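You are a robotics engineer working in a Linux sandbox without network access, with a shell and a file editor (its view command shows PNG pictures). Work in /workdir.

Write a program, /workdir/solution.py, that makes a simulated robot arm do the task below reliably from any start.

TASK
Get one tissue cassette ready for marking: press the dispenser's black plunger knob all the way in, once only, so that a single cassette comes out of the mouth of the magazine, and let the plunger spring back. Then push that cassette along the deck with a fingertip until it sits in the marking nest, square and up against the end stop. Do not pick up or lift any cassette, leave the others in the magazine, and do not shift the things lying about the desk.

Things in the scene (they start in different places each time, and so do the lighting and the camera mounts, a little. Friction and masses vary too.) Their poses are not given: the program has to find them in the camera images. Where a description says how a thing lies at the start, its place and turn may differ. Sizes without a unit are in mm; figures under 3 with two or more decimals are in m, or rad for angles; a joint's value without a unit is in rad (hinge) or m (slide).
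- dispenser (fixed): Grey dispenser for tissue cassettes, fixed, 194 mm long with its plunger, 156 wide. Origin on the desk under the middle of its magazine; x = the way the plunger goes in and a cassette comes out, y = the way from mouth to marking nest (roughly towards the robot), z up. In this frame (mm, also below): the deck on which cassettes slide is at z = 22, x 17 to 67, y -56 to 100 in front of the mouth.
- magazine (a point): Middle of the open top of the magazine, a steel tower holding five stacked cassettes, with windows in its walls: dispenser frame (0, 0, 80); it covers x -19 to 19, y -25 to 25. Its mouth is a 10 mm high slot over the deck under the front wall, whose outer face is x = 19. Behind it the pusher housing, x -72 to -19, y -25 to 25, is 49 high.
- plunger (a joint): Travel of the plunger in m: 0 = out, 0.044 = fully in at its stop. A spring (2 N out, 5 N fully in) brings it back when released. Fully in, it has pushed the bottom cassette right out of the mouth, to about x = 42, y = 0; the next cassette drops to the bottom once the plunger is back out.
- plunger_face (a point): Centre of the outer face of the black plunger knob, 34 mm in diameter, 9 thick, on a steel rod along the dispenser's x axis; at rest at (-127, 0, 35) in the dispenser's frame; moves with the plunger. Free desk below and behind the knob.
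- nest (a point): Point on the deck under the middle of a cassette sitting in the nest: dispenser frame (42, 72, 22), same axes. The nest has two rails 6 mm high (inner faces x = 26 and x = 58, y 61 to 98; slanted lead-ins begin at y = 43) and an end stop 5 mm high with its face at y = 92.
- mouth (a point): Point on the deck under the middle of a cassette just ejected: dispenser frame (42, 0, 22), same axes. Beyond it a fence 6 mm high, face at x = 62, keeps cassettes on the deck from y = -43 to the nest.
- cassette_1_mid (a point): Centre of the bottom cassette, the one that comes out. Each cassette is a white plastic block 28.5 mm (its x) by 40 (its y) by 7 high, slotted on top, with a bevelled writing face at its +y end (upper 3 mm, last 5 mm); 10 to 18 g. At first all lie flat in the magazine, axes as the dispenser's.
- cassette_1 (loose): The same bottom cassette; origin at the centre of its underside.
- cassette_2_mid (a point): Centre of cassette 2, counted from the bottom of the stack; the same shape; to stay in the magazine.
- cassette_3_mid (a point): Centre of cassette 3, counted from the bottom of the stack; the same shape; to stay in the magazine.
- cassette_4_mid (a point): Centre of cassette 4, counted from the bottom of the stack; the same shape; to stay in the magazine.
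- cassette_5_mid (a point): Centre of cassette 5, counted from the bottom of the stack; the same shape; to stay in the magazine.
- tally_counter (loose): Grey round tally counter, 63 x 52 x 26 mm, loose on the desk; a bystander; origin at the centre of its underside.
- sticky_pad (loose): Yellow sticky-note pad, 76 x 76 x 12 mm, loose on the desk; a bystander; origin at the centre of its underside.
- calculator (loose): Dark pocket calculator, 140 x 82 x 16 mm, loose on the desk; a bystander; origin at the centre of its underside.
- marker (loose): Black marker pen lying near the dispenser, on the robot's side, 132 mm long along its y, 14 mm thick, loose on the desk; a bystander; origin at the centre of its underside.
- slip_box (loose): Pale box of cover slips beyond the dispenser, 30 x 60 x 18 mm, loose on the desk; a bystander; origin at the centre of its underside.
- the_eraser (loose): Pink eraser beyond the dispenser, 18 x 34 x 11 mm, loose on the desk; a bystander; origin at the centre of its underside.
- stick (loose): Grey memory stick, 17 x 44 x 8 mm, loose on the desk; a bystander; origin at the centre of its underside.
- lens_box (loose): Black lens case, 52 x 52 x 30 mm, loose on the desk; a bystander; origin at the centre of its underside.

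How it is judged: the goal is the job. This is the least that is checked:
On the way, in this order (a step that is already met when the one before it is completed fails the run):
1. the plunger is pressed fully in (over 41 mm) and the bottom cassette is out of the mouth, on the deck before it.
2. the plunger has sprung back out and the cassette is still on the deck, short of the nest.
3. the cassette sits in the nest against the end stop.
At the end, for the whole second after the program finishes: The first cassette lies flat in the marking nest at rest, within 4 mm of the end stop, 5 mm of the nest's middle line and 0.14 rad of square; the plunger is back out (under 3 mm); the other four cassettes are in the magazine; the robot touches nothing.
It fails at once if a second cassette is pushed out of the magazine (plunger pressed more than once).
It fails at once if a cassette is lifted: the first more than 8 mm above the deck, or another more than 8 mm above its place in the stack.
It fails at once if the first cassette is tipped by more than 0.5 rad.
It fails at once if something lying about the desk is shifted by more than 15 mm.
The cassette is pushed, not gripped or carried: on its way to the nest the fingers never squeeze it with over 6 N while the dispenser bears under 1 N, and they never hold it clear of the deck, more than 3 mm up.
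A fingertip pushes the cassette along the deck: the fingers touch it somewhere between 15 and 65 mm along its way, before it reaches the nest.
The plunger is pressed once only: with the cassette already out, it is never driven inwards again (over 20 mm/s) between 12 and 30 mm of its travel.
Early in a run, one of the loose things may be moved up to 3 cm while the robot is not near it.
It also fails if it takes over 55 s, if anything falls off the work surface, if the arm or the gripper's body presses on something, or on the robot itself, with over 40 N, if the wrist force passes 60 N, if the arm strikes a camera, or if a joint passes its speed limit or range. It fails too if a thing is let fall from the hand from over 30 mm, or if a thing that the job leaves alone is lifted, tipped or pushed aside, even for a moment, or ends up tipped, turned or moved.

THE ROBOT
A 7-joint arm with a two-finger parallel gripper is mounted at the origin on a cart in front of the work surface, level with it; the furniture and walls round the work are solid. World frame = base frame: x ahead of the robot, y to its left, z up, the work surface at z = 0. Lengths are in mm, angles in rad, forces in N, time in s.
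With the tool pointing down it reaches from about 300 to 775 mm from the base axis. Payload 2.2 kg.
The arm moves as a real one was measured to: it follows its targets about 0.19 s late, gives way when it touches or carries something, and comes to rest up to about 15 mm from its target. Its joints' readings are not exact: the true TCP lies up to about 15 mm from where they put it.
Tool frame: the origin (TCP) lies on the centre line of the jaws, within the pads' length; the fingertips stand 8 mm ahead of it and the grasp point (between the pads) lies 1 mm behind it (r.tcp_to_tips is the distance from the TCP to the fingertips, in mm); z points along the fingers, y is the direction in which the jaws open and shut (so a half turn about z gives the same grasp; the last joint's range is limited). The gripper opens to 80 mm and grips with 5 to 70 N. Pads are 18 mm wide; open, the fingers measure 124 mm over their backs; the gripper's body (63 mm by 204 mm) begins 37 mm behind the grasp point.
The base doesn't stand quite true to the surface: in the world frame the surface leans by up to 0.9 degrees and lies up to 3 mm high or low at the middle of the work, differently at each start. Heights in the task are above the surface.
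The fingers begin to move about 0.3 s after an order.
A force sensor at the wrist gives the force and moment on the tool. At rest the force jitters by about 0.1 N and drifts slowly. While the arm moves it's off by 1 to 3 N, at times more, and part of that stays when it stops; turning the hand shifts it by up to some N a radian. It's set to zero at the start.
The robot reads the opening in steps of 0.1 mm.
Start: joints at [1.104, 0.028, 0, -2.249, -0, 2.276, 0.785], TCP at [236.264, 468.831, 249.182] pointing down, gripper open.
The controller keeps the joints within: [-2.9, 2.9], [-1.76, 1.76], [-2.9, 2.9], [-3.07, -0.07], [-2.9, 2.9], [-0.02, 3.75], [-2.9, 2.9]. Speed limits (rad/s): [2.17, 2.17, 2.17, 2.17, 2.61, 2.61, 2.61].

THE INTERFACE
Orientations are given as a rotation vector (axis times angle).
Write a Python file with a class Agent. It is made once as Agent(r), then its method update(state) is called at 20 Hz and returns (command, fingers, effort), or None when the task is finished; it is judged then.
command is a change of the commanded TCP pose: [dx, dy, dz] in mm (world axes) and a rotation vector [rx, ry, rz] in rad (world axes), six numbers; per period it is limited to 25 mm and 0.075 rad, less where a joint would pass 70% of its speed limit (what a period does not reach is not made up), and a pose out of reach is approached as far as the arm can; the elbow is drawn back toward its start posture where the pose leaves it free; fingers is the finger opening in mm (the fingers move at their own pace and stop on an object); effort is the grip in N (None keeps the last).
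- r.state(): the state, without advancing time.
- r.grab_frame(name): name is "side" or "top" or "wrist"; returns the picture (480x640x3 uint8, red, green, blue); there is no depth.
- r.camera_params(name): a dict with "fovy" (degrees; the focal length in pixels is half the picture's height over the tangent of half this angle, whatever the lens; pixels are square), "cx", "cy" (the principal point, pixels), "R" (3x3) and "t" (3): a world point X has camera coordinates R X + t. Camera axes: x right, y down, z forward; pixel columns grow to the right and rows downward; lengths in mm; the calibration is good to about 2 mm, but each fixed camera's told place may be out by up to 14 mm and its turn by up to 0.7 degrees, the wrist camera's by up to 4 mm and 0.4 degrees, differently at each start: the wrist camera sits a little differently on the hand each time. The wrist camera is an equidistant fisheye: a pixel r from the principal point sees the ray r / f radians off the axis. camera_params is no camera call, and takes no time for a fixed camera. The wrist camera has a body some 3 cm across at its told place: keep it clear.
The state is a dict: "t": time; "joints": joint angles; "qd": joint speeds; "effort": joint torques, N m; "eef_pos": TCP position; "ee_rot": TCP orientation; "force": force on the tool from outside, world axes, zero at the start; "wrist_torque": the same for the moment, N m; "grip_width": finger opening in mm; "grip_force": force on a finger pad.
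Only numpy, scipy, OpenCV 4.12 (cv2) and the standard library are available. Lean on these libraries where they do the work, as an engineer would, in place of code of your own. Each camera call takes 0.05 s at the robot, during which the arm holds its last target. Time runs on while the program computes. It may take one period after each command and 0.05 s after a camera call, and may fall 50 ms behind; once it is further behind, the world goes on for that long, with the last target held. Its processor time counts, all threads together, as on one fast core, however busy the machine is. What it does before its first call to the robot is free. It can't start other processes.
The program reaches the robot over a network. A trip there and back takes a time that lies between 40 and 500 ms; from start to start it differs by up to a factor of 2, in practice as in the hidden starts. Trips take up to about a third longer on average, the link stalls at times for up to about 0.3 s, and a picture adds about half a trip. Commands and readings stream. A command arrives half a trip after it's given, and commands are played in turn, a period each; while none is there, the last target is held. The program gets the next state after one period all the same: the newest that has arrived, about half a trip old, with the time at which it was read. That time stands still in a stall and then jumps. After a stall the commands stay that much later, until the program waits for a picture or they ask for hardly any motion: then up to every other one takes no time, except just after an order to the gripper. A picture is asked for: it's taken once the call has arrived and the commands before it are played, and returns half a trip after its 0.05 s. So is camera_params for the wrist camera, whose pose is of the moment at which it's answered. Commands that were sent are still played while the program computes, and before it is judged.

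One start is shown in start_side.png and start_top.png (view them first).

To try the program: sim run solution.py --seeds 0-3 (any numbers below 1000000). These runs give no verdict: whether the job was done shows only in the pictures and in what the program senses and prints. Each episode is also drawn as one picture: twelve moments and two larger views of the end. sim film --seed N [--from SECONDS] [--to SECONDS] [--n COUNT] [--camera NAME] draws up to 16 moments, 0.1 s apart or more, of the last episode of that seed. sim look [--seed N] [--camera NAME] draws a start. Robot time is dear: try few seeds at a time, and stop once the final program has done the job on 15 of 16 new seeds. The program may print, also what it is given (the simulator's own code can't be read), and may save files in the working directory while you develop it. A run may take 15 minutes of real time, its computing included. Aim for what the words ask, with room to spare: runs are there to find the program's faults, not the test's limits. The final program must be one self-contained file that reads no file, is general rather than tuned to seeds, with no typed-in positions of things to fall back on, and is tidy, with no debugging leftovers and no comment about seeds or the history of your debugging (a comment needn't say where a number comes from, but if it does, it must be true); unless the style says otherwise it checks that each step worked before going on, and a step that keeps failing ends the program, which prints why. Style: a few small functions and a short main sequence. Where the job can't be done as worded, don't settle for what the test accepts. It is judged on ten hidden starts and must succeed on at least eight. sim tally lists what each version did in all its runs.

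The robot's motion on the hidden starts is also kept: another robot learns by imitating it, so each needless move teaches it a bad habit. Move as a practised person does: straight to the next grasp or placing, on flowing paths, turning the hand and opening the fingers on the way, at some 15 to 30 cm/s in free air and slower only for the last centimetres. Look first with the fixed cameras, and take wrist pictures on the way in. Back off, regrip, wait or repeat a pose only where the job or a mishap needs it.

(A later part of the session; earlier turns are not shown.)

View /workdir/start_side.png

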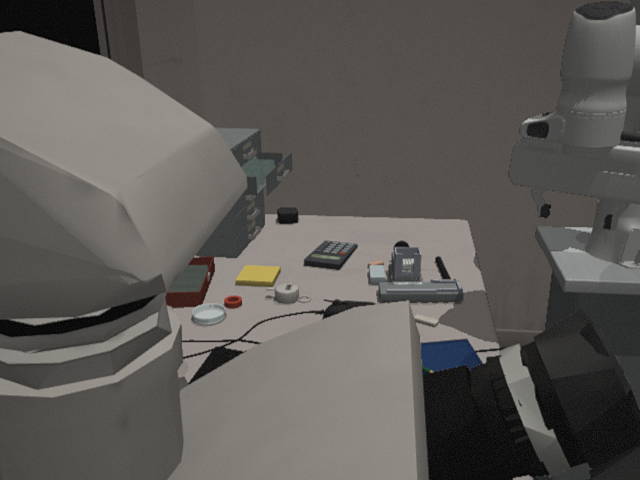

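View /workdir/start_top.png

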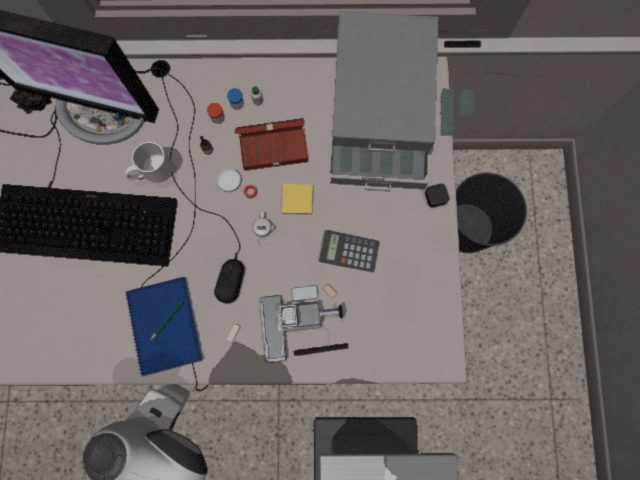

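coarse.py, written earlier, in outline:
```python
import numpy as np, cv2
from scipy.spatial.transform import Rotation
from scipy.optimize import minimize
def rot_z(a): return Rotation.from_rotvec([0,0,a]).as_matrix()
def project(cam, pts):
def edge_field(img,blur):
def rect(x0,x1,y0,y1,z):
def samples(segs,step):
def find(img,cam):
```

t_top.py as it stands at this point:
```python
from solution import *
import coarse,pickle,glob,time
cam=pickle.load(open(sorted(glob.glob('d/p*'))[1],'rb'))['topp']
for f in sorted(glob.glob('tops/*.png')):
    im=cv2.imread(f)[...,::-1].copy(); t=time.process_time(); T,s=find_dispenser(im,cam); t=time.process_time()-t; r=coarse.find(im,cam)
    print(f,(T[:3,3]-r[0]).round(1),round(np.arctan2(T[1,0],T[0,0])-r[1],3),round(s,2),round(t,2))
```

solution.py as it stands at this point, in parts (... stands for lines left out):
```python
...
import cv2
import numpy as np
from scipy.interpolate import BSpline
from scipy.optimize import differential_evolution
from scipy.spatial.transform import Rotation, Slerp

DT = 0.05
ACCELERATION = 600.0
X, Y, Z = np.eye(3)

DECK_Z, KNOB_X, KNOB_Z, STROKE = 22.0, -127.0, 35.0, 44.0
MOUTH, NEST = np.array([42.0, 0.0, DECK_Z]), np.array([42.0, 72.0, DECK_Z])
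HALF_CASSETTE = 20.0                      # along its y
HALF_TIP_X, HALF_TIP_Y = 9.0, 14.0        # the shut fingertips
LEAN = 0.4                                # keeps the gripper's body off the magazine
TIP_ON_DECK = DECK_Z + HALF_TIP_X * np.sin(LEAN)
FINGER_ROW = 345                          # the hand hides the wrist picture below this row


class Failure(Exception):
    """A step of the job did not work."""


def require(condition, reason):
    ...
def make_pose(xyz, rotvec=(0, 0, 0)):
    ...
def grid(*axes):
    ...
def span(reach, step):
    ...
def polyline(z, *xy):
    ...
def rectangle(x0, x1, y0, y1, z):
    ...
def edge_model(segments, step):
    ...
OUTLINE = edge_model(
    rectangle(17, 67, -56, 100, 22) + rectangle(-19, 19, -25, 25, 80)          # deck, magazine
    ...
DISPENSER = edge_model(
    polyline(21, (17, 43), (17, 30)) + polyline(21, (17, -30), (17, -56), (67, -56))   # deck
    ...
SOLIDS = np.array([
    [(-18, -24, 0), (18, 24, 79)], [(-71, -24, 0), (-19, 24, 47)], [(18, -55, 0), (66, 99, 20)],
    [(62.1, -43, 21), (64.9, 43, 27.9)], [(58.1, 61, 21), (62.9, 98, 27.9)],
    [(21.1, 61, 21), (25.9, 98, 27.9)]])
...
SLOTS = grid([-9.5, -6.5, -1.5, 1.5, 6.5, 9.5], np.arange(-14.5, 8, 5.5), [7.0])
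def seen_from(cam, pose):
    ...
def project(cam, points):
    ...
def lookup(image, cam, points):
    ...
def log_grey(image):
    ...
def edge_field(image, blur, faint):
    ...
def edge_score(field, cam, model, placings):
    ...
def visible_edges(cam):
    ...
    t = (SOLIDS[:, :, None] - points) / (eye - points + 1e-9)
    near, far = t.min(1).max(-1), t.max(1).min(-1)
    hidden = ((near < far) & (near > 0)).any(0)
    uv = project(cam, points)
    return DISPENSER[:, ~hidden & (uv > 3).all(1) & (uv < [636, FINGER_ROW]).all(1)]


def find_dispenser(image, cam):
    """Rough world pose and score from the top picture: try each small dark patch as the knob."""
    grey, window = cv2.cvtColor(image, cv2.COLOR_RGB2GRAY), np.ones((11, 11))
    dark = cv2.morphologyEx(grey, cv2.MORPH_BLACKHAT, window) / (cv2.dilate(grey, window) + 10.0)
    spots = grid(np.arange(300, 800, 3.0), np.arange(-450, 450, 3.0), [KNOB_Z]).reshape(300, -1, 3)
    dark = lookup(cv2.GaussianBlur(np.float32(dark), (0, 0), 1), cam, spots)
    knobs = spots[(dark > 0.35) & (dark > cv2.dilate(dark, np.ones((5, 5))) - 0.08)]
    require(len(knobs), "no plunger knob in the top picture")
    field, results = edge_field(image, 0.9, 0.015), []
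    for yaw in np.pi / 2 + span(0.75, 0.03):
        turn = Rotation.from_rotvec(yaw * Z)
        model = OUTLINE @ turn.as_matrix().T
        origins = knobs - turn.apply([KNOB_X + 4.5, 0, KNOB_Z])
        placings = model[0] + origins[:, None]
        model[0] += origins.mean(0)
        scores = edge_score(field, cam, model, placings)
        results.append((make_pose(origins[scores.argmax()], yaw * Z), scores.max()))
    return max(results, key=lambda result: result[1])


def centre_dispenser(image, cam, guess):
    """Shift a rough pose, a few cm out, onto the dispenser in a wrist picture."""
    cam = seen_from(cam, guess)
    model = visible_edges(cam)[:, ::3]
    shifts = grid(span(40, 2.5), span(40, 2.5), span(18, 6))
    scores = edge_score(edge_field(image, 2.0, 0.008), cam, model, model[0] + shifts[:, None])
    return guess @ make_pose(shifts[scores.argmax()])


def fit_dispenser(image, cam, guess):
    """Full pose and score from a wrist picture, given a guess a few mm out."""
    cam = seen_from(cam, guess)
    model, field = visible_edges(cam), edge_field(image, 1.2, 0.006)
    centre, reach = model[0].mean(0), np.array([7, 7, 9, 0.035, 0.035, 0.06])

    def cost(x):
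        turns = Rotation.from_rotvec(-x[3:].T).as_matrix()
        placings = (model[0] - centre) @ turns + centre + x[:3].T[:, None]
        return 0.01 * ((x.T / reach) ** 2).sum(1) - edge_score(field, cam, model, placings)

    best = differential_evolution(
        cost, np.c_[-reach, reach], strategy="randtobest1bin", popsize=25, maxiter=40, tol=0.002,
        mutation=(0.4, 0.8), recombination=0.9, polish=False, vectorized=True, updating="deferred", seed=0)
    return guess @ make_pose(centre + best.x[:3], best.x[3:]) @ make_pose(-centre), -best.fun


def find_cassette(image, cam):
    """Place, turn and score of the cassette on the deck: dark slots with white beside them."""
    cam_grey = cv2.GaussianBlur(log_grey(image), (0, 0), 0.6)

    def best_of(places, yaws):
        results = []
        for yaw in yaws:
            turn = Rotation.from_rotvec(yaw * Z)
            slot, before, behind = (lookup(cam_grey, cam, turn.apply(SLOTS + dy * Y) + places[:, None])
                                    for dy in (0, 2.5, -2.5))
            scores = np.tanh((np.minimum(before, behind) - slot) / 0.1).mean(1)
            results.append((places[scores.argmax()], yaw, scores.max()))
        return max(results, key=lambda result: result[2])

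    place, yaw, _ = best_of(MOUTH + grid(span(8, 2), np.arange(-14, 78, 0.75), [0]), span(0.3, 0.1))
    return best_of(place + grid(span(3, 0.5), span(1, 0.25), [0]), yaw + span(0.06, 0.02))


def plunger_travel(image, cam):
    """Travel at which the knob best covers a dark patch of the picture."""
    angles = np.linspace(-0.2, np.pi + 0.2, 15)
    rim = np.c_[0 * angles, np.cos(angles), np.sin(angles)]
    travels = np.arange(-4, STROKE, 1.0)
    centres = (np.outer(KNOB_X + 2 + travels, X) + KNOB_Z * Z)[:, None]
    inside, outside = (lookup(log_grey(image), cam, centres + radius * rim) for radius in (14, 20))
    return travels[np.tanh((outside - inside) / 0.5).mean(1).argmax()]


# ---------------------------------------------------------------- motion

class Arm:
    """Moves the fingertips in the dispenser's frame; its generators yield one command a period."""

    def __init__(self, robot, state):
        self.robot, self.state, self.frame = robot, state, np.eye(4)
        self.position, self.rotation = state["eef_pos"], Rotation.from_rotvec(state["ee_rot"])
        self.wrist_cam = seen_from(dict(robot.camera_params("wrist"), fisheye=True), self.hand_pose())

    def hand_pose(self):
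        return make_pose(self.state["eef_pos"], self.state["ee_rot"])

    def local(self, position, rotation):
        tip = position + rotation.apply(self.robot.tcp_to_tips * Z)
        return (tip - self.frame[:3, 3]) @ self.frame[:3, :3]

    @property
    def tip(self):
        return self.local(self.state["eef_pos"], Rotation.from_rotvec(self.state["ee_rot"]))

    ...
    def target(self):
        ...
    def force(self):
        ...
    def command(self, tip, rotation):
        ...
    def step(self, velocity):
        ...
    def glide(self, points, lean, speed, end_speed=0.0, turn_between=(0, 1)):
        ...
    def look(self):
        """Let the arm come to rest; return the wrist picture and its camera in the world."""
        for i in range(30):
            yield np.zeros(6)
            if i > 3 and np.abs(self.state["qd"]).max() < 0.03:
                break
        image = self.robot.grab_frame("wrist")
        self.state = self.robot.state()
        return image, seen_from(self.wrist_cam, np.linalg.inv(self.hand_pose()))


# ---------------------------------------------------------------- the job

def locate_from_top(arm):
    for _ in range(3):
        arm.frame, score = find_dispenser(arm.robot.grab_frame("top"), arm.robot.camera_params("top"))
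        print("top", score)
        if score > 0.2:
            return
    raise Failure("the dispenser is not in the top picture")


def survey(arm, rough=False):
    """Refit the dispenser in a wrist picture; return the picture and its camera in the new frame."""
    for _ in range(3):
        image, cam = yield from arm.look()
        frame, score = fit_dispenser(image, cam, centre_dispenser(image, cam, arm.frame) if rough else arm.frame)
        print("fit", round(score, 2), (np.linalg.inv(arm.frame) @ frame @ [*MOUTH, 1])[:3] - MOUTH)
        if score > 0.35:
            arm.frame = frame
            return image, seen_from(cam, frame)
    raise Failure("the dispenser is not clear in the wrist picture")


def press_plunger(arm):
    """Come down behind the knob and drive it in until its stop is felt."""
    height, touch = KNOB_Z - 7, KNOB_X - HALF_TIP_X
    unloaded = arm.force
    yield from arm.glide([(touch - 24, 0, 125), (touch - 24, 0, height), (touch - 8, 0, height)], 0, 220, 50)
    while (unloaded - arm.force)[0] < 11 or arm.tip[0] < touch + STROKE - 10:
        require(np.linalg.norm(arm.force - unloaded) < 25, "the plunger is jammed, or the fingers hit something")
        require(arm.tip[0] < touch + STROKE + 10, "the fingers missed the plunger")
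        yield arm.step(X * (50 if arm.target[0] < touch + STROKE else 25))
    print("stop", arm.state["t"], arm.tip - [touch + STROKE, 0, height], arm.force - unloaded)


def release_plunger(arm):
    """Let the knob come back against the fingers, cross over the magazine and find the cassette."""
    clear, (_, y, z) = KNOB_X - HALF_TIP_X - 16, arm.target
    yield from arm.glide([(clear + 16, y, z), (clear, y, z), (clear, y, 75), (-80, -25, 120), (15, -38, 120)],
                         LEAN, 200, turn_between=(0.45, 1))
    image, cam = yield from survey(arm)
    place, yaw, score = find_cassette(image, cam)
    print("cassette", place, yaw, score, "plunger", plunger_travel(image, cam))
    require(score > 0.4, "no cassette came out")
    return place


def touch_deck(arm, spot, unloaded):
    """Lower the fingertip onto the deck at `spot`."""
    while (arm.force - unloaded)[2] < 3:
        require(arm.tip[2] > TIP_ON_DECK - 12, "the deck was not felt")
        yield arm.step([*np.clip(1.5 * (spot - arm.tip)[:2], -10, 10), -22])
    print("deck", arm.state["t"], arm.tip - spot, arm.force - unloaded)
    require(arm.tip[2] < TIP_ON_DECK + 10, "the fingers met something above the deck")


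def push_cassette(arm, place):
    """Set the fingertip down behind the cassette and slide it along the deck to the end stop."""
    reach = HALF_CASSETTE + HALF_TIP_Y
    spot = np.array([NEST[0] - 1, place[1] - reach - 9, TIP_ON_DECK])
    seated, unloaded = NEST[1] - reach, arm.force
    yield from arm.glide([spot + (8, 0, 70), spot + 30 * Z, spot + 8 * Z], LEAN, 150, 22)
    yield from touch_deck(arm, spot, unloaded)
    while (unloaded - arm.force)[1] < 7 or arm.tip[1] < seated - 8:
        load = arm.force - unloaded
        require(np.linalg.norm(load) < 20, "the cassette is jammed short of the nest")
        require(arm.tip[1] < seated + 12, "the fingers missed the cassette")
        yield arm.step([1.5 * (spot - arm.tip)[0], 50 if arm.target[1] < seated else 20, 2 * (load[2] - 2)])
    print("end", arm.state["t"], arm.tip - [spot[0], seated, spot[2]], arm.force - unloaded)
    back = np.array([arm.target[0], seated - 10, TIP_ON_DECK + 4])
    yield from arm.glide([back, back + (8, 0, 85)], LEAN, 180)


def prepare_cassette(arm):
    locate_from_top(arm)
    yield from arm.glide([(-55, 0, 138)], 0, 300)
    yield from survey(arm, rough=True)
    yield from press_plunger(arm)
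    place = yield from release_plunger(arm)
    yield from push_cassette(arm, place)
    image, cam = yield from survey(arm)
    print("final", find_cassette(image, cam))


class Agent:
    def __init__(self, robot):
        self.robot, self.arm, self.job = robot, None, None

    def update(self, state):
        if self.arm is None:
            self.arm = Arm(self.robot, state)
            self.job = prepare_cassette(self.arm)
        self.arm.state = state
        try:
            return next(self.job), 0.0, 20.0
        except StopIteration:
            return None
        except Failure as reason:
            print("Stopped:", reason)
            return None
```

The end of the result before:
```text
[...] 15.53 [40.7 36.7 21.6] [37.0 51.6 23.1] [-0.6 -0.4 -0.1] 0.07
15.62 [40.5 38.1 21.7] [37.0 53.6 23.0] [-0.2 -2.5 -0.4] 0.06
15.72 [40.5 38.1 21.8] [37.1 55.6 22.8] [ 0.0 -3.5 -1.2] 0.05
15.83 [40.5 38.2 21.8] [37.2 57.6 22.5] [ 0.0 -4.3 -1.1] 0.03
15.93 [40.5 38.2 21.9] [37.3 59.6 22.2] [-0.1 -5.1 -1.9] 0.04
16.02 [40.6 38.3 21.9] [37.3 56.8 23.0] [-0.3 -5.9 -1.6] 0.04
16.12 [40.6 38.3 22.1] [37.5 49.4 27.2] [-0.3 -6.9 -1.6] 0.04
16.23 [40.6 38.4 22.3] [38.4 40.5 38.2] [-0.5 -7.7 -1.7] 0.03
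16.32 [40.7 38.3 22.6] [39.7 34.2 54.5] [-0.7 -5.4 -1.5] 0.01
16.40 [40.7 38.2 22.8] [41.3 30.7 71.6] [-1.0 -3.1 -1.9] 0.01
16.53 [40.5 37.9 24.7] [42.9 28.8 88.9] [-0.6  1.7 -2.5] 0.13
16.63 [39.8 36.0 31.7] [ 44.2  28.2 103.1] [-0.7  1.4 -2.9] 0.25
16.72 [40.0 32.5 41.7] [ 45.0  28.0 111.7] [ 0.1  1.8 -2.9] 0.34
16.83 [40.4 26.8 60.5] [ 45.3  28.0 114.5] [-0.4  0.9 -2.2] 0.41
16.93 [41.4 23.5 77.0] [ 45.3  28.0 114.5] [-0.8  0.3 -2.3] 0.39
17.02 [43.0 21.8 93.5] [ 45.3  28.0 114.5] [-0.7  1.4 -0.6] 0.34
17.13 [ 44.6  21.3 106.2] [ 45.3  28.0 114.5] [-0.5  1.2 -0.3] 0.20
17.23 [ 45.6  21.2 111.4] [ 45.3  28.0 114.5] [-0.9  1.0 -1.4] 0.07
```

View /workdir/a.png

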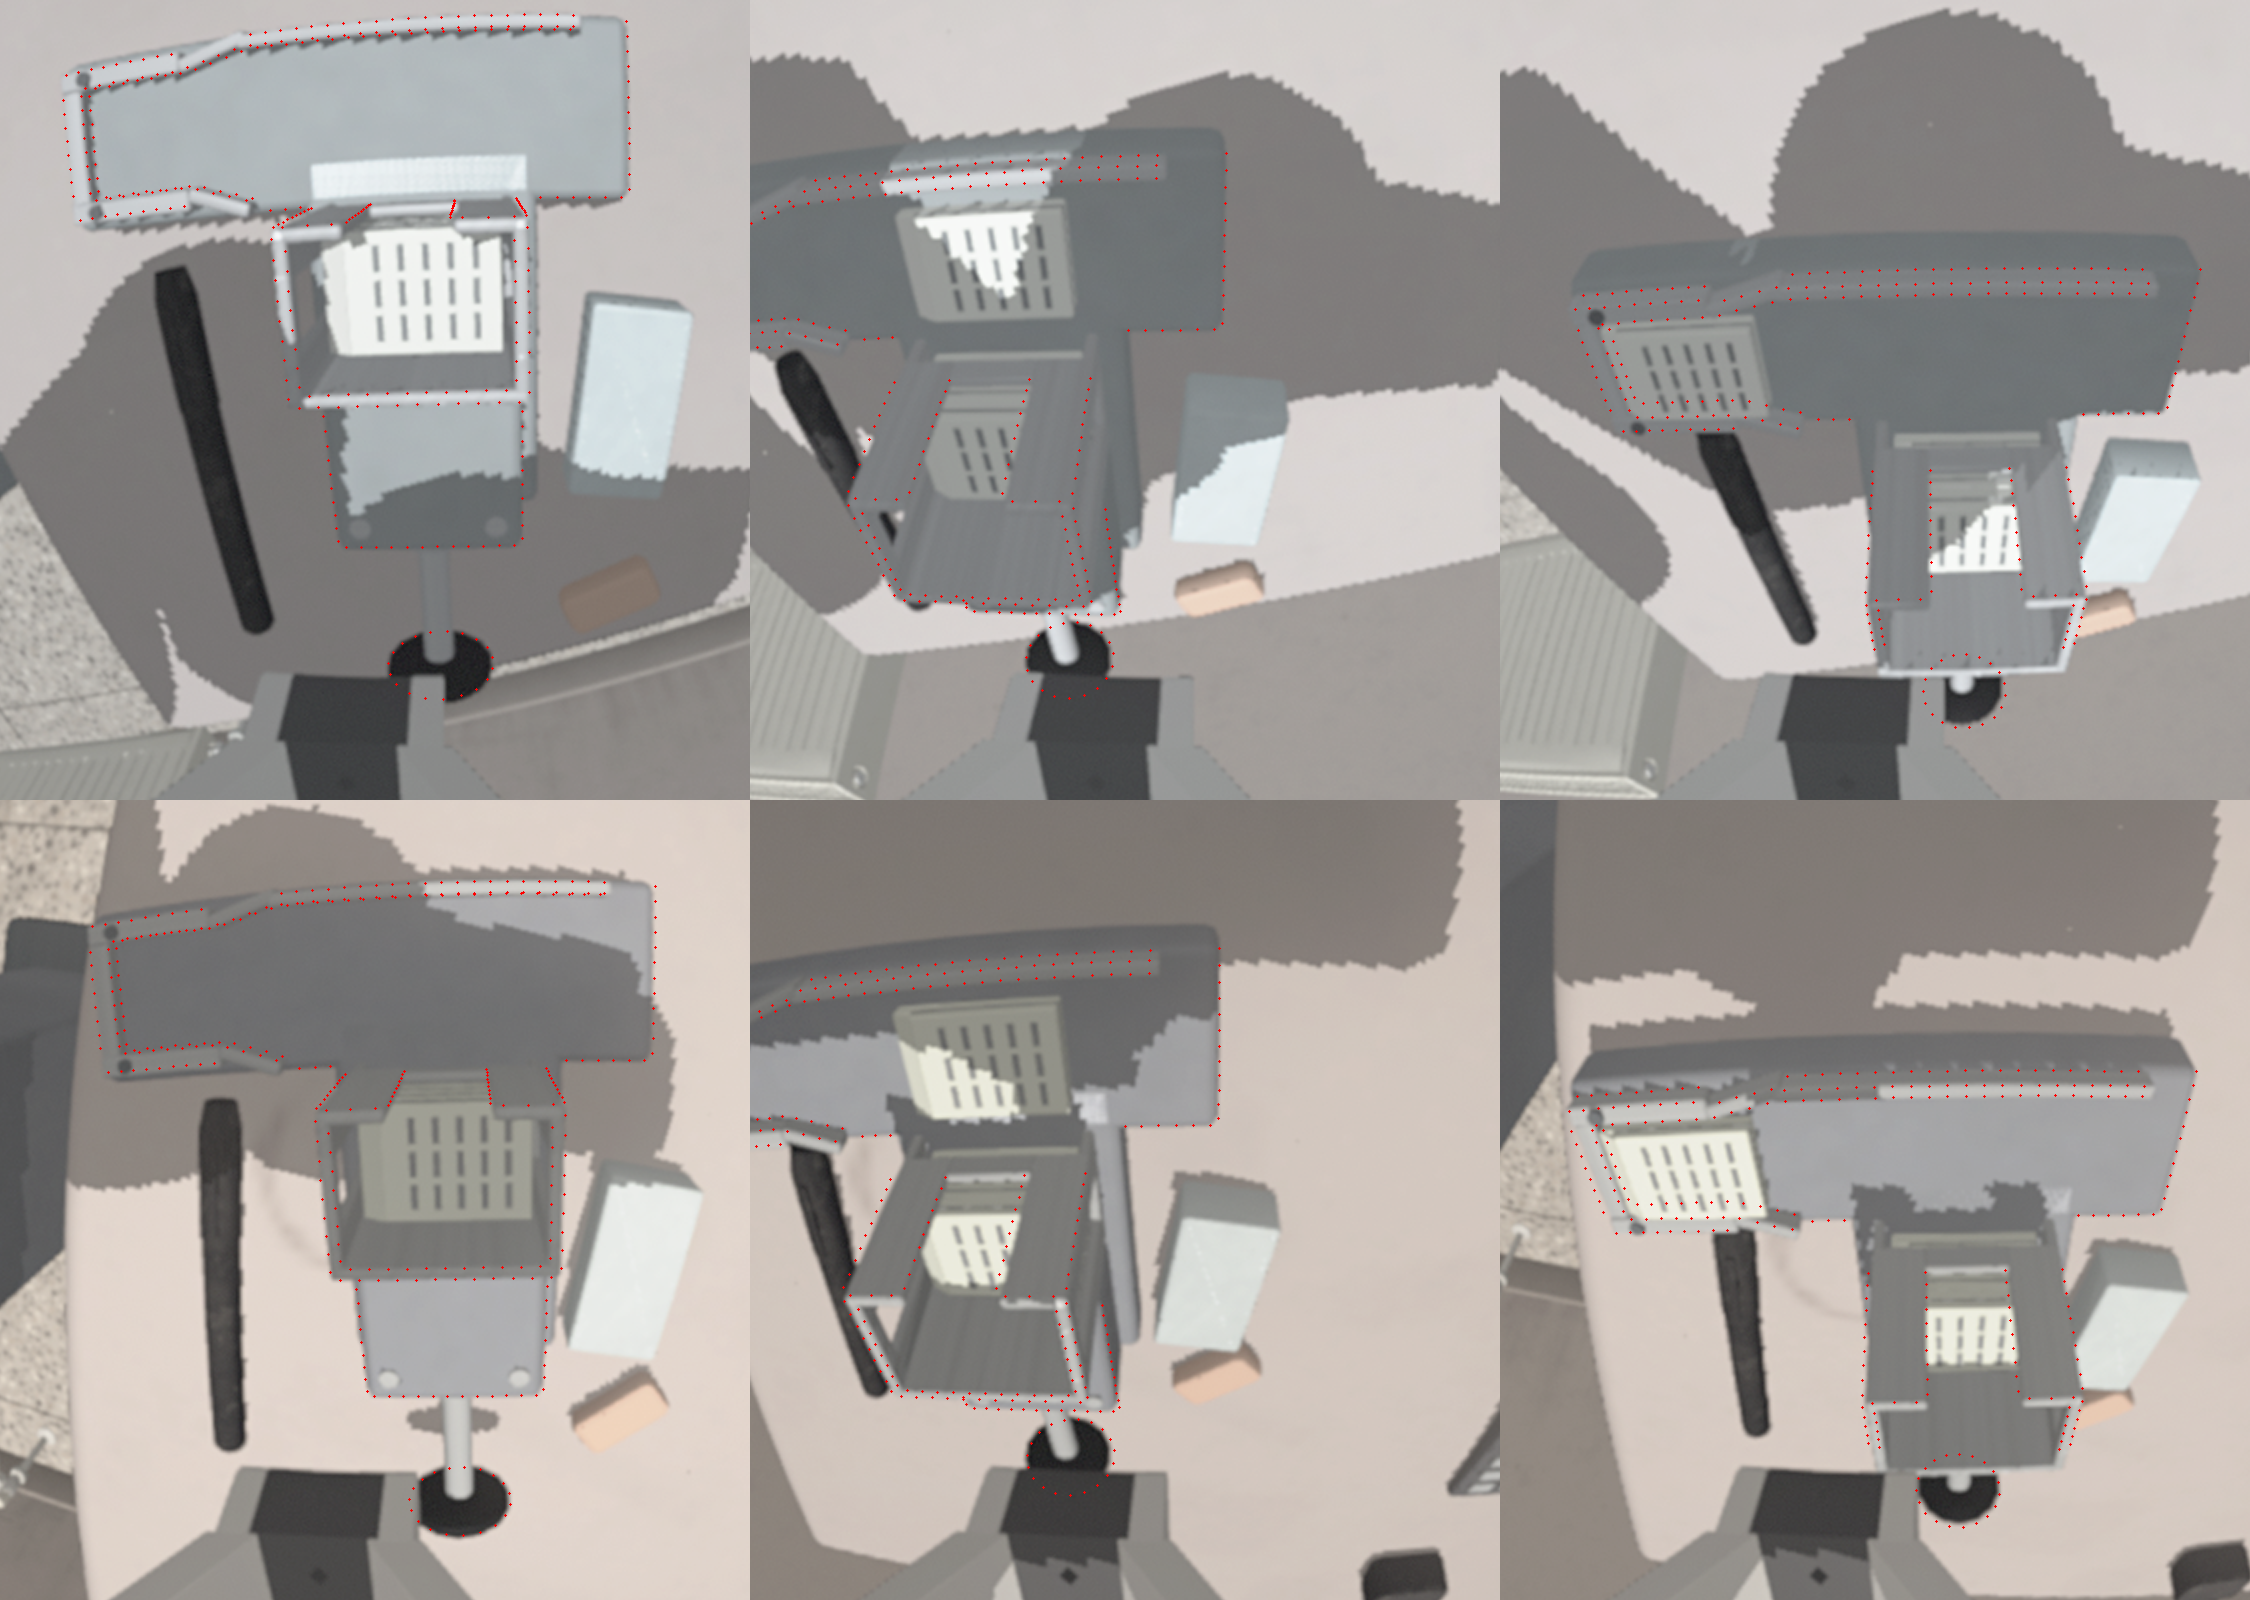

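```bash
cd /workdir; python3 - <<'E'
from solution import *
import pickle,glob
p=pickle.load(open(sorted(glob.glob('d/p*'))[1],'rb'))
z=lambda im,y,x:cv2.resize((255*(im[y:y+160,x:x+160]/255.)**.6).astype(np.uint8),None,fx=5,fy=5,interpolation=cv2.INTER_CUBIC)
cv2.imwrite('a.png',np.hstack([z(p['top'],80,300),z(p['side'],120,180)])[...,::-1])
E
```

View /workdir/a.png

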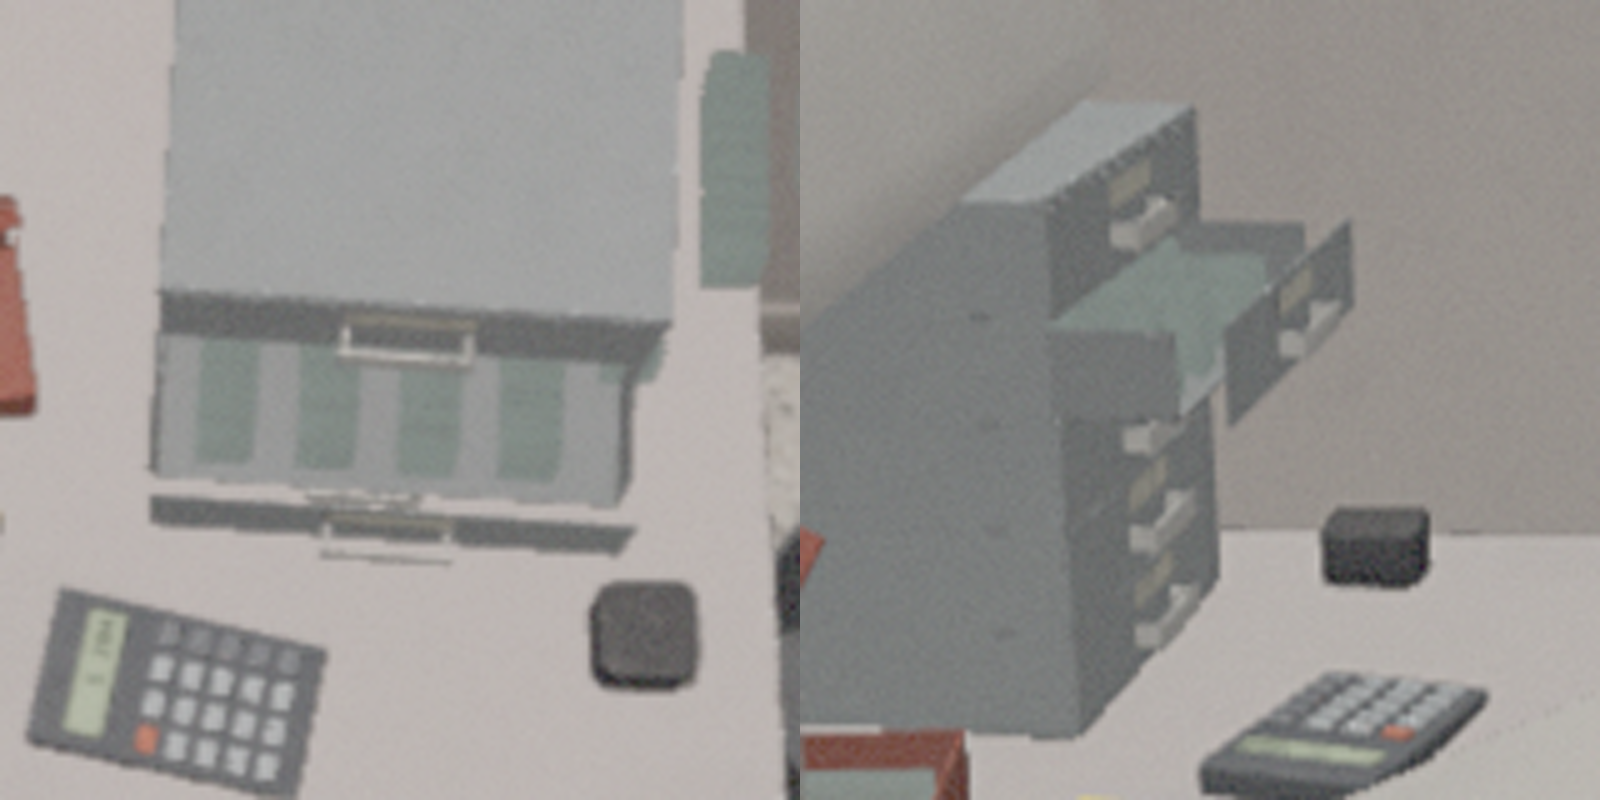

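```bash
cd /workdir; python3 - <<'E'
from solution import *
import pickle,glob
from scipy.optimize import least_squares
p=pickle.load(open(sorted(glob.glob('d/p*'))[1],'rb'))
for a,b in [((152,495),(426,340)),((635,528),(552,220)),((152,522),(430,425)),((325,555),(490,350)),((452,562),(535,315))]:
    r=least_squares(lambda x:np.r_[project(p['topp'],x)-(np.array(a)/5+(300,80)),project(p['sidep'],x)-(np.array(b)/5+(180,120))],[700,0,100.]); print(r.x.round(),r.fun.round(1))
cam=p['topp']
r=np.array([[*(lambda T:(T@[42,-46,22,1])[:2])(find_dispenser(cv2.imread(f)[...,::-1].copy(),cam)[0])] for f in sorted(glob.glob('tops/*.png'))]);print(r[np.argsort(-r[:,0])][:6].round())
E
```

```text
[770. 126. 172.] [ 0.5  3.2 -2.9 -0.8]
[754. -91. 172.] [ 0.3  2.  -2.1 -0.5]
[769. 125. 135.] [ 0.4  2.9 -2.6 -0.7]
[755.  47. 145.] [ 0.1  0.7 -0.7 -0.2]
[747. -11. 146.] [ 0.2  1.8 -1.8 -0.5]
[[669. 184.]
 [666. 125.]
 [666.  91.]
 [666. 119.]
 [651.  17.]
 [645. 209.]]
```

```bash
cd /workdir; for s in $(seq 34 130); do f=$(sim look --seed $s --camera top | awk '{print $2}'); mv $f tops/$s.png; done; cat > reg.py <<'E'
from solution import *
import pickle,glob
p=pickle.load(open(sorted(glob.glob('d/p*'))[1],'rb')); cam=p['topp']
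sift=cv2.SIFT_create(); m=np.zeros((480,640),np.uint8); m[40:370,:215]=255; m[10:195,:440]=255
g=lambda im:cv2.cvtColor(im,cv2.COLOR_RGB2GRAY)
k0,d0=sift.detectAndCompute(g(p['top']),m); out={}
for f in sorted(glob.glob('tops/*.png')):
    im=cv2.imread(f)[...,::-1].copy(); k,d=sift.detectAndCompute(g(im),None)
    ms=[a for a,b in cv2.BFMatcher().knnMatch(d0,d,2) if a.distance<.75*b.distance]
    H,inl=cv2.findHomography(np.float32([k[a.trainIdx].pt for a in ms]),np.float32([k0[a.queryIdx].pt for a in ms]),cv2.RANSAC,2)
    T,s=find_dispenser(cv2.warpPerspective(im,H,(640,480)),cam); out[f]=T
pickle.dump(out,open('reg.pkl','wb'))
a=np.array([[T[0,3],T[1,3],np.arctan2(T[1,0],T[0,0])] for T in out.values()]); print(np.percentile(a,[0,5,50,95,100],axis=0).round(2))
res=[]
for f,T in out.items():
    c=(grid([40,105.],[-46-102.],[0.])@T[:3,:3].T+T[:3,3]); c=np.linspace(c[0],c[1],9)
    dy=np.maximum(np.maximum(c[:,1]-126,-91-c[:,1]),0); dx=762+(c[:,1]-17)*.074-c[:,0]-np.where((c[:,1]>-15)&(c[:,1]<50),12,0)
    res.append((np.where(dy>0,np.hypot(dy,np.maximum(dx,0)),dx).min().round(),f,T[:2,3].round(),round(np.arctan2(T[1,0],T[0,0]),2)))
for r in sorted(res,key=lambda r:r[0])[:14]: print(r)
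E
python3 reg.py
```

```text
[[456.   -35.97   1.21]
 [471.06 -14.46   1.27]
 [555.65 103.09   1.54]
 [636.43 221.28   1.81]
 [696.   249.03   1.87]]
(np.float64(-74.0), 'tops/110.png', array([696.,  80.]), np.float64(1.57))
(np.float64(-41.0), 'tops/77.png', array([641.,  11.]), np.float64(1.48))
(np.float64(-35.0), 'tops/123.png', array([635.,  39.]), np.float64(1.36))
(np.float64(-19.0), 'tops/38.png', array([641.,  29.]), np.float64(1.63))
(np.float64(-6.0), 'tops/19.png', array([606.,  61.]), np.float64(1.3))
(np.float64(-5.0), 'tops/101.png', array([626.,  20.]), np.float64(1.63))
(np.float64(-5.0), 'tops/32.png', array([606.,  23.]), np.float64(1.45))
(np.float64(-1.0), 'tops/35.png', array([637.,  47.]), np.float64(1.81))
(np.float64(-1.0), 'tops/56.png', array([630.,  49.]), np.float64(1.72))
(np.float64(2.0), 'tops/95.png', array([615., 106.]), np.float64(1.42))
(np.float64(6.0), 'tops/121.png', array([617.,  44.]), np.float64(1.63))
(np.float64(8.0), 'tops/1.png', array([570., -36.]), np.float64(1.27))
(np.float64(10.0), 'tops/83.png', array([600.,  29.]), np.float64(1.45))
(np.float64(11.0), 'tops/39.png', array([603.,  65.]), np.float64(1.45))
```

```bash
cd /workdir; for s in 110 77 123; do f=$(sim look --seed $s --camera side | awk '{print $2}'); cp $f side$s.png; done; python3 -c "
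import cv2,numpy as np
z=lambda im,y,x:cv2.resize(im[y:y+220,x:x+260],None,fx=2.5,fy=2.5,interpolation=cv2.INTER_CUBIC)
S=(110,77,123)
cv2.imwrite('a.png',np.vstack([np.hstack([z(cv2.imread('tops/%d.png'%s),110,240) for s in S]),np.hstack([z(cv2.imread('side%d.png'%s),100,190) for s in S])]))"
```

View /workdir/a.png

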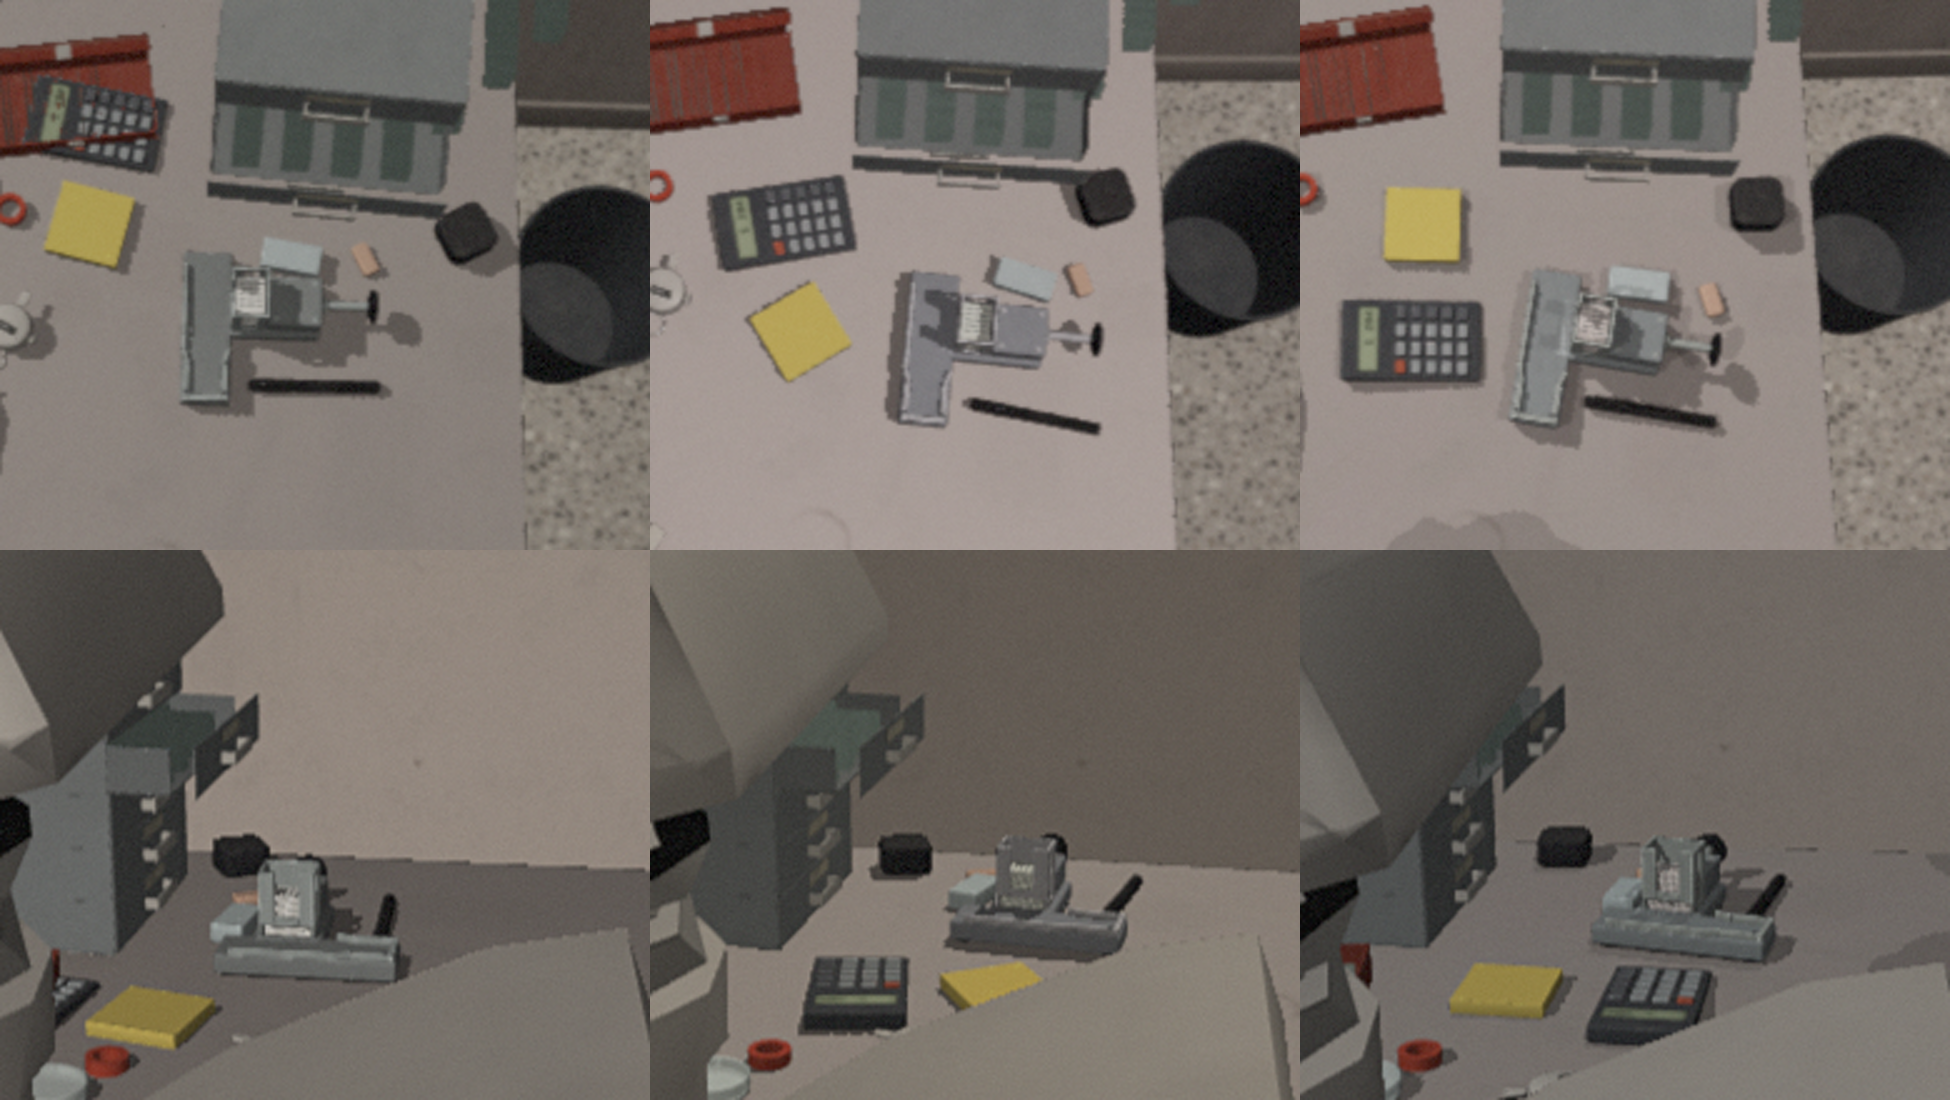

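```bash
cd /workdir; python3 - <<'E'
s=open('solution.py').read()
def rep(a,b):
    global s
    assert s.count(a)==1,a
    s=s.replace(a,b)
def between(a,b,new):
    global s
    i=s.index(a); j=s.index(b,i); s=s[:i]+new+s[j:]
rep("TIP_ON_DECK = DECK_Z + HALF_TIP_X * np.sin(LEAN)\n","")
rep("import cv2\n","from collections import deque\n\nimport cv2\n")
between("def find_dispenser","def centre_dispenser",'''def find_dispenser(image, cam):
    """Rough world pose and score from the top picture: try each small dark patch as the knob."""
    grey, window = cv2.cvtColor(image, cv2.COLOR_RGB2GRAY), np.ones((11, 11))
    dark = cv2.morphologyEx(grey, cv2.MORPH_BLACKHAT, window) / (cv2.dilate(grey, window) + 10.0)
    spots = grid(np.arange(300, 800, 3.0), np.arange(-450, 450, 3.0), [KNOB_Z]).reshape(300, -1, 3)
    dark = lookup(cv2.GaussianBlur(np.float32(dark), (0, 0), 1), cam, spots)
    knobs = spots[(dark > 0.35) & (dark > cv2.dilate(dark, np.ones((5, 5))) - 0.06)]
    require(len(knobs), "no plunger knob in the top picture")
    field = edge_field(image, 0.9, 0.015)

    def best_at(yaw, knobs, outline):
        turn = Rotation.from_rotvec(yaw * Z)
        model = outline @ turn.as_matrix().T
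        origins = knobs - turn.apply([KNOB_X + 4.5, 0, KNOB_Z])
        placings = model[0] + origins[:, None]
        model[0] += origins.mean(0)
        scores = edge_score(field, cam, model, placings)
        return scores.max(), yaw, knobs[scores.argmax()], origins[scores.argmax()]

    rough = sorted((best_at(np.pi / 2 + a, knobs, OUTLINE[:, ::3]) for a in span(0.72, 0.03)), key=first)
    nearby = grid(span(6, 1.5), span(3, 1.5), [0])
    score, yaw, _, origin = max((best_at(yaw + a, knob + nearby, OUTLINE)
                                 for _, yaw, knob, _ in rough[-5:] for a in span(0.045, 0.015)), key=first)
    return score, make_pose(origin, yaw * Z)


''')
rep("from collections import deque\n","from collections import deque\nfrom operator import itemgetter\n")
rep("X, Y, Z = np.eye(3)\n","X, Y, Z = np.eye(3)\nfirst = itemgetter(0)\n")
rep("Rough world pose and score","Score and rough world pose")
rep("Full pose and score","Score and full pose")
rep("return guess @ make_pose(centre + best.x[:3], best.x[3:]) @ make_pose(-centre), -best.fun","return -best.fun, guess @ make_pose(centre + best.x[:3], best.x[3:]) @ make_pose(-centre)")
between("def find_cassette","# ---------------------------------------------------------------- motion",'''def find_cassette(image, cam):
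    """Score, turn and place of the cassette on the deck: dark slots with white on both sides."""
    grey = cv2.GaussianBlur(log_grey(image), (0, 0), 0.6)

    def best_at(yaw, places):
        turn = Rotation.from_rotvec(yaw * Z)
        slot, before, behind = (lookup(grey, cam, turn.apply(SLOTS + dy * Y) + places[:, None])
                                for dy in (0, 2.5, -2.5))
        scores = np.tanh((np.minimum(before, behind) - slot) / 0.2).mean(1)
        return scores.max(), yaw, places[scores.argmax()]

    deck = MOUTH + grid(span(8, 2), np.arange(-14, 78, 0.75), [0])
    _, yaw, place = max((best_at(a, deck) for a in span(0.3, 0.1)), key=first)
    nearby = place + grid(span(3, 0.5), span(1, 0.25), [0])
    return max((best_at(yaw + a, nearby) for a in span(0.06, 0.02)), key=first)


def plunger_travel(image, cam):
    """The travel at which the knob's lower rim best bounds a dark patch of the picture."""
    angles = np.linspace(0, np.pi, 21)
    rim = np.c_[0 * angles, np.cos(angles), -np.sin(angles)]
    travels = np.arange(-8, STROKE + 1)
    centres = (np.outer(KNOB_X + 8 + travels, X) + KNOB_Z * Z)[:, None]
    inside, outside = (lookup(log_grey(image), cam, centres + radius * rim) for radius in (15.5, 18.5))
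    return travels[np.tanh((outside - inside) / 0.5).mean(1).argmax()]


''')
rep('''        self.wrist_cam = seen_from(dict(robot.camera_params("wrist"), fisheye=True), self.hand_pose())
''','''        self.wrist_cam = seen_from(dict(robot.camera_params("wrist"), fisheye=True), self.hand_pose())
        self.recent = deque(maxlen=4)

    def sense(self, state):
        if state["t"] > self.state["t"]:
            self.recent.append(state)
        self.state = state

    @property
    def speed(self):
        old, new = self.recent[0], self.recent[-1]
        return np.linalg.norm(new["eef_pos"] - old["eef_pos"]) / (new["t"] - old["t"])
''')
rep('''        for i in range(30):
            yield np.zeros(6)
            if i > 3 and np.abs(self.state["qd"]).max() < 0.03:
''','''        for i in range(24):
            yield np.zeros(6)
            if i > 3 and self.speed < 25:
''')
rep('self.state = self.robot.state()','self.sense(self.robot.state())')
rep('self.arm.state = state','self.arm.sense(state)')
between("def locate_from_top","class Agent",'''def locate_from_top(arm):
    for _ in range(3):
        score, arm.frame = find_dispenser(arm.robot.grab_frame("top"), arm.robot.camera_params("top"))
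        print("top", round(score, 2), arm.frame[:2, 3])  #DBG
        if score > 0.2:
            return
    raise Failure("the dispenser is not in the top picture")


def survey(arm, rough=False):
    """Refit the dispenser in a wrist picture; return the picture and its camera in the new frame."""
    for _ in range(3):
        image, cam = yield from arm.look()
        score, frame = fit_dispenser(image, cam, centre_dispenser(image, cam, arm.frame) if rough else arm.frame)
        print("fit", round(score, 2), (np.linalg.inv(arm.frame) @ frame @ [*MOUTH, 1])[:3] - MOUTH)  #DBG
        if score > 0.35:
            arm.frame = frame
            return image, seen_from(cam, frame)
    raise Failure("the dispenser is not clear in the wrist picture")


def press_plunger(arm):
    """Come down behind the knob and drive it in until its stop is felt."""
    height, touch = KNOB_Z - 7, KNOB_X - HALF_TIP_X
    home, unloaded = touch + STROKE, arm.force
    yield from arm.glide([(touch - 22, 0, 125), (touch - 22, 0, height), (touch - 6, 0, height)], 0, 220, 60)
    while not (arm.tip[0] > home - 8 and (unloaded - arm.force)[0] > 10 and arm.speed < 8):
        require(np.linalg.norm(arm.force - unloaded) < 28, "the plunger is jammed, or the fingers hit something")
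        require(arm.tip[0] < home + 10, "the fingers missed the plunger")
        yield arm.step(X * (60 if arm.target[0] < home + 10 else 25))
    print("stop", arm.state["t"], arm.tip - [home, 0, height], arm.force - unloaded)  #DBG


def release_plunger(arm):
    """Back off along the rod, cross over the magazine and see that the knob is out again."""
    clear, (_, y, z) = KNOB_X - HALF_TIP_X - 14, arm.target
    yield from arm.glide([(clear + 14, y, z), (clear, y, z), (clear, y, 75), (-80, 5, 122), (5, 8, 125)],
                         LEAN, 200, turn_between=(0.4, 1))
    image, cam = yield from survey(arm)
    print("plunger", plunger_travel(image, cam))  #DBG
    require(plunger_travel(image, cam) < 12, "the plunger did not spring back")
    return image, cam


def locate_cassette(image, cam):
    score, yaw, place = find_cassette(image, cam)
    print("cassette", place, round(yaw, 2), round(score, 2))  #DBG
    require(score > 0.4, "no cassette is on the deck")
    return place, yaw


def touch_deck(arm, spot, unloaded):
    """Lower the fingertip onto the deck at `spot`."""
    while arm.tip[2] > DECK_Z + 7 or (arm.force - unloaded)[2] < 3:
        require(np.linalg.norm(arm.force - unloaded) < 15, "the fingers met something above the deck")
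        require(arm.tip[2] > DECK_Z - 10, "the deck was not felt")
        sideways = np.clip(1.5 * (spot - arm.tip)[:2], -10, 10)
        yield arm.step([*sideways, -25])
    print("deck", arm.state["t"], arm.tip - spot, arm.force - unloaded)  #DBG


def push_cassette(arm, place):
    """Set the fingertip down behind the cassette and slide it along the deck to the end stop."""
    reach = HALF_CASSETTE + HALF_TIP_Y
    spot = np.array([NEST[0] - 2, place[1] - reach - 12, DECK_Z])
    home, unloaded = NEST[1] - reach, arm.force
    yield from arm.glide([spot + (8, 25, 70), spot + (0, -7, 35), spot + (0, -7, 8)], LEAN, 170, 25)
    yield from touch_deck(arm, spot, unloaded)
    floor = arm.tip[2]
    # The lagging arm leaves the target well below the deck: ease off while starting the stroke.
    yield from arm.glide([arm.target + (0, 14, 6)], LEAN, 100, 60)
    while not (arm.tip[1] > home - 8 and (unloaded - arm.force)[1] > 5 and arm.speed < 5):
        load, tip = arm.force - unloaded, arm.tip
        require(np.linalg.norm(load) < 22, "the cassette is jammed short of the nest")
        require(tip[1] < home + 12, "the fingers missed the cassette")
        rise = 2 * (load[2] - 1.5) - 4 * max(tip[2] - floor - 1, 0)
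        yield arm.step([1.5 * (spot[0] - tip[0]), 60 if arm.target[1] < home + 4 else 25, rise])
    print("end", arm.state["t"], arm.tip - [spot[0], home, spot[2]], arm.force - unloaded)  #DBG
    back = np.array([arm.target[0], arm.tip[1] - 14, floor + 3])
    yield from arm.glide([back + 8 * Y, back, back + (0, 0, 85)], LEAN, 180)


def in_nest(place, yaw):
    return abs(place[0] - NEST[0]) < 5 and place[1] > NEST[1] - 3 and abs(yaw) < 0.12


def prepare_cassette(arm):
    locate_from_top(arm)
    yield from arm.glide([(-55, 10, 138)], 0, 300)
    yield from survey(arm, rough=True)
    yield from press_plunger(arm)
    place, yaw = locate_cassette(*(yield from release_plunger(arm)))
    for _ in range(2):
        yield from push_cassette(arm, place)
        place, yaw = locate_cassette(*(yield from survey(arm)))
        if in_nest(place, yaw):
            return
    raise Failure("the cassette will not seat in the nest")


''')
open('solution.py','w').write(s)
E
cat > t_top.py <<'E'
from solution import *
import coarse,pickle,glob,time
cam=pickle.load(open(sorted(glob.glob('d/p*'))[1],'rb'))['topp']; o=[]
for f in sorted(glob.glob('tops/*.png')):
    im=cv2.imread(f)[...,::-1].copy(); t=time.process_time(); s,T=find_dispenser(im,cam); t=time.process_time()-t; r=coarse.find(im,cam)
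    o.append([*(T[:2,3]-r[0][:2]),np.arctan2(T[1,0],T[0,0])-r[1],s,t])
    if np.abs(o[-1][:2]).max()>4 or abs(o[-1][2])>.03: print(f,np.round(o[-1],3))
print(np.percentile(o,[0,5,50,95,100],axis=0).round(3))
E
python3 t_top.py; cat solution.py wrap.txt > dev.py; sim run dev.py --seeds 77;  sim run dev.py --seeds 20
```

```text
tops/10.png [-0.222 -5.781  0.009  0.329  0.383]
tops/110.png [ 4.148 -0.274 -0.019  0.356  0.094]
tops/125.png [-0.913 -4.989  0.005  0.394  0.125]
tops/26.png [ 0.558 -5.283  0.014  0.359  0.19 ]
tops/28.png [-0.592 -4.376  0.02   0.352  0.255]
tops/3.png [-0.91  -4.177  0.     0.38   0.173]
tops/51.png [-5.641  1.16   0.012  0.349  0.226]
tops/59.png [ 7.010e-01 -6.464e+00  3.000e-03  3.530e-01  1.850e-01]
tops/66.png [-4.525 -0.084 -0.015  0.363  0.132]
tops/67.png [ 2.951 -2.479 -0.031  0.367  0.212]
tops/83.png [1.3   7.069 0.008 0.377 0.129]
[[-5.641e+00 -6.464e+00 -3.100e-02  3.110e-01  5.300e-02]
 [-1.169e+00 -3.612e+00 -1.700e-02  3.220e-01  1.000e-01]
 [ 1.160e-01 -3.900e-02  2.000e-03  3.610e-01  1.720e-01]
 [ 2.010e+00  1.565e+00  1.800e-02  4.170e-01  2.980e-01]
 [ 4.148e+00  7.069e+00  2.800e-02  4.440e-01  4.390e-01]]
seed 77: ran (11.64 s, 0.53 s of it while the program computed)
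  peaks (forces smoothed over 0.04 s; joint_speed as a share of its limit): {'wrist_N': 28.55, 'joint_speed': 0.34}
  printed:
    top 0.44 [642.5  23. ]
    fit 0.54 [-14.9   0.9   9.7]
    stop 6.6667 [-1.3  4.6 -5.9] [-10.1   4.7   1.8]
    fit 0.58 [-1.5 -1.2 -1.8]
    plunger -5.0
    cassette [42.5  0.  22. ] 0.02 0.87
    Stopped: the fingers met something above the deck
    log 2990
seed 77 drawn, picture: /workdir/pics/film_8_77.png
1 run
seed 20: ran (16.27 s, 0.45 s of it while the program computed)
  peaks (forces smoothed over 0.04 s; joint_speed as a share of its limit): {'wrist_N': 13.34, 'joint_speed': 0.42}
  printed:
    top 0.34 [506.3 174.9]
    fit 0.51 [ 13.5 -12.4   7.4]
    stop 6.4333 [-1.5  5.5 -3.1] [-10.5   1.9  -0.3]
    fit 0.6 [ 3.  -2.4  1.7]
    plunger -6.0
    cassette [41.5  0.5 22. ] 0.0 0.88
    deck 10.9417 [-1.3 -4.  -0.5] [-0.6  2.9  6.2]
    end 13.1417 [ 1.3 -0.3  0. ] [ 1.5 -5.4  0.3]
    fit 0.55 [ 0.8  0.7 -2. ]
    cassette [39.5 72.8 22. ] 0.0 0.96
    log 3009
seed 20 drawn, picture: /workdir/pics/film_9_20.png
1 run
```

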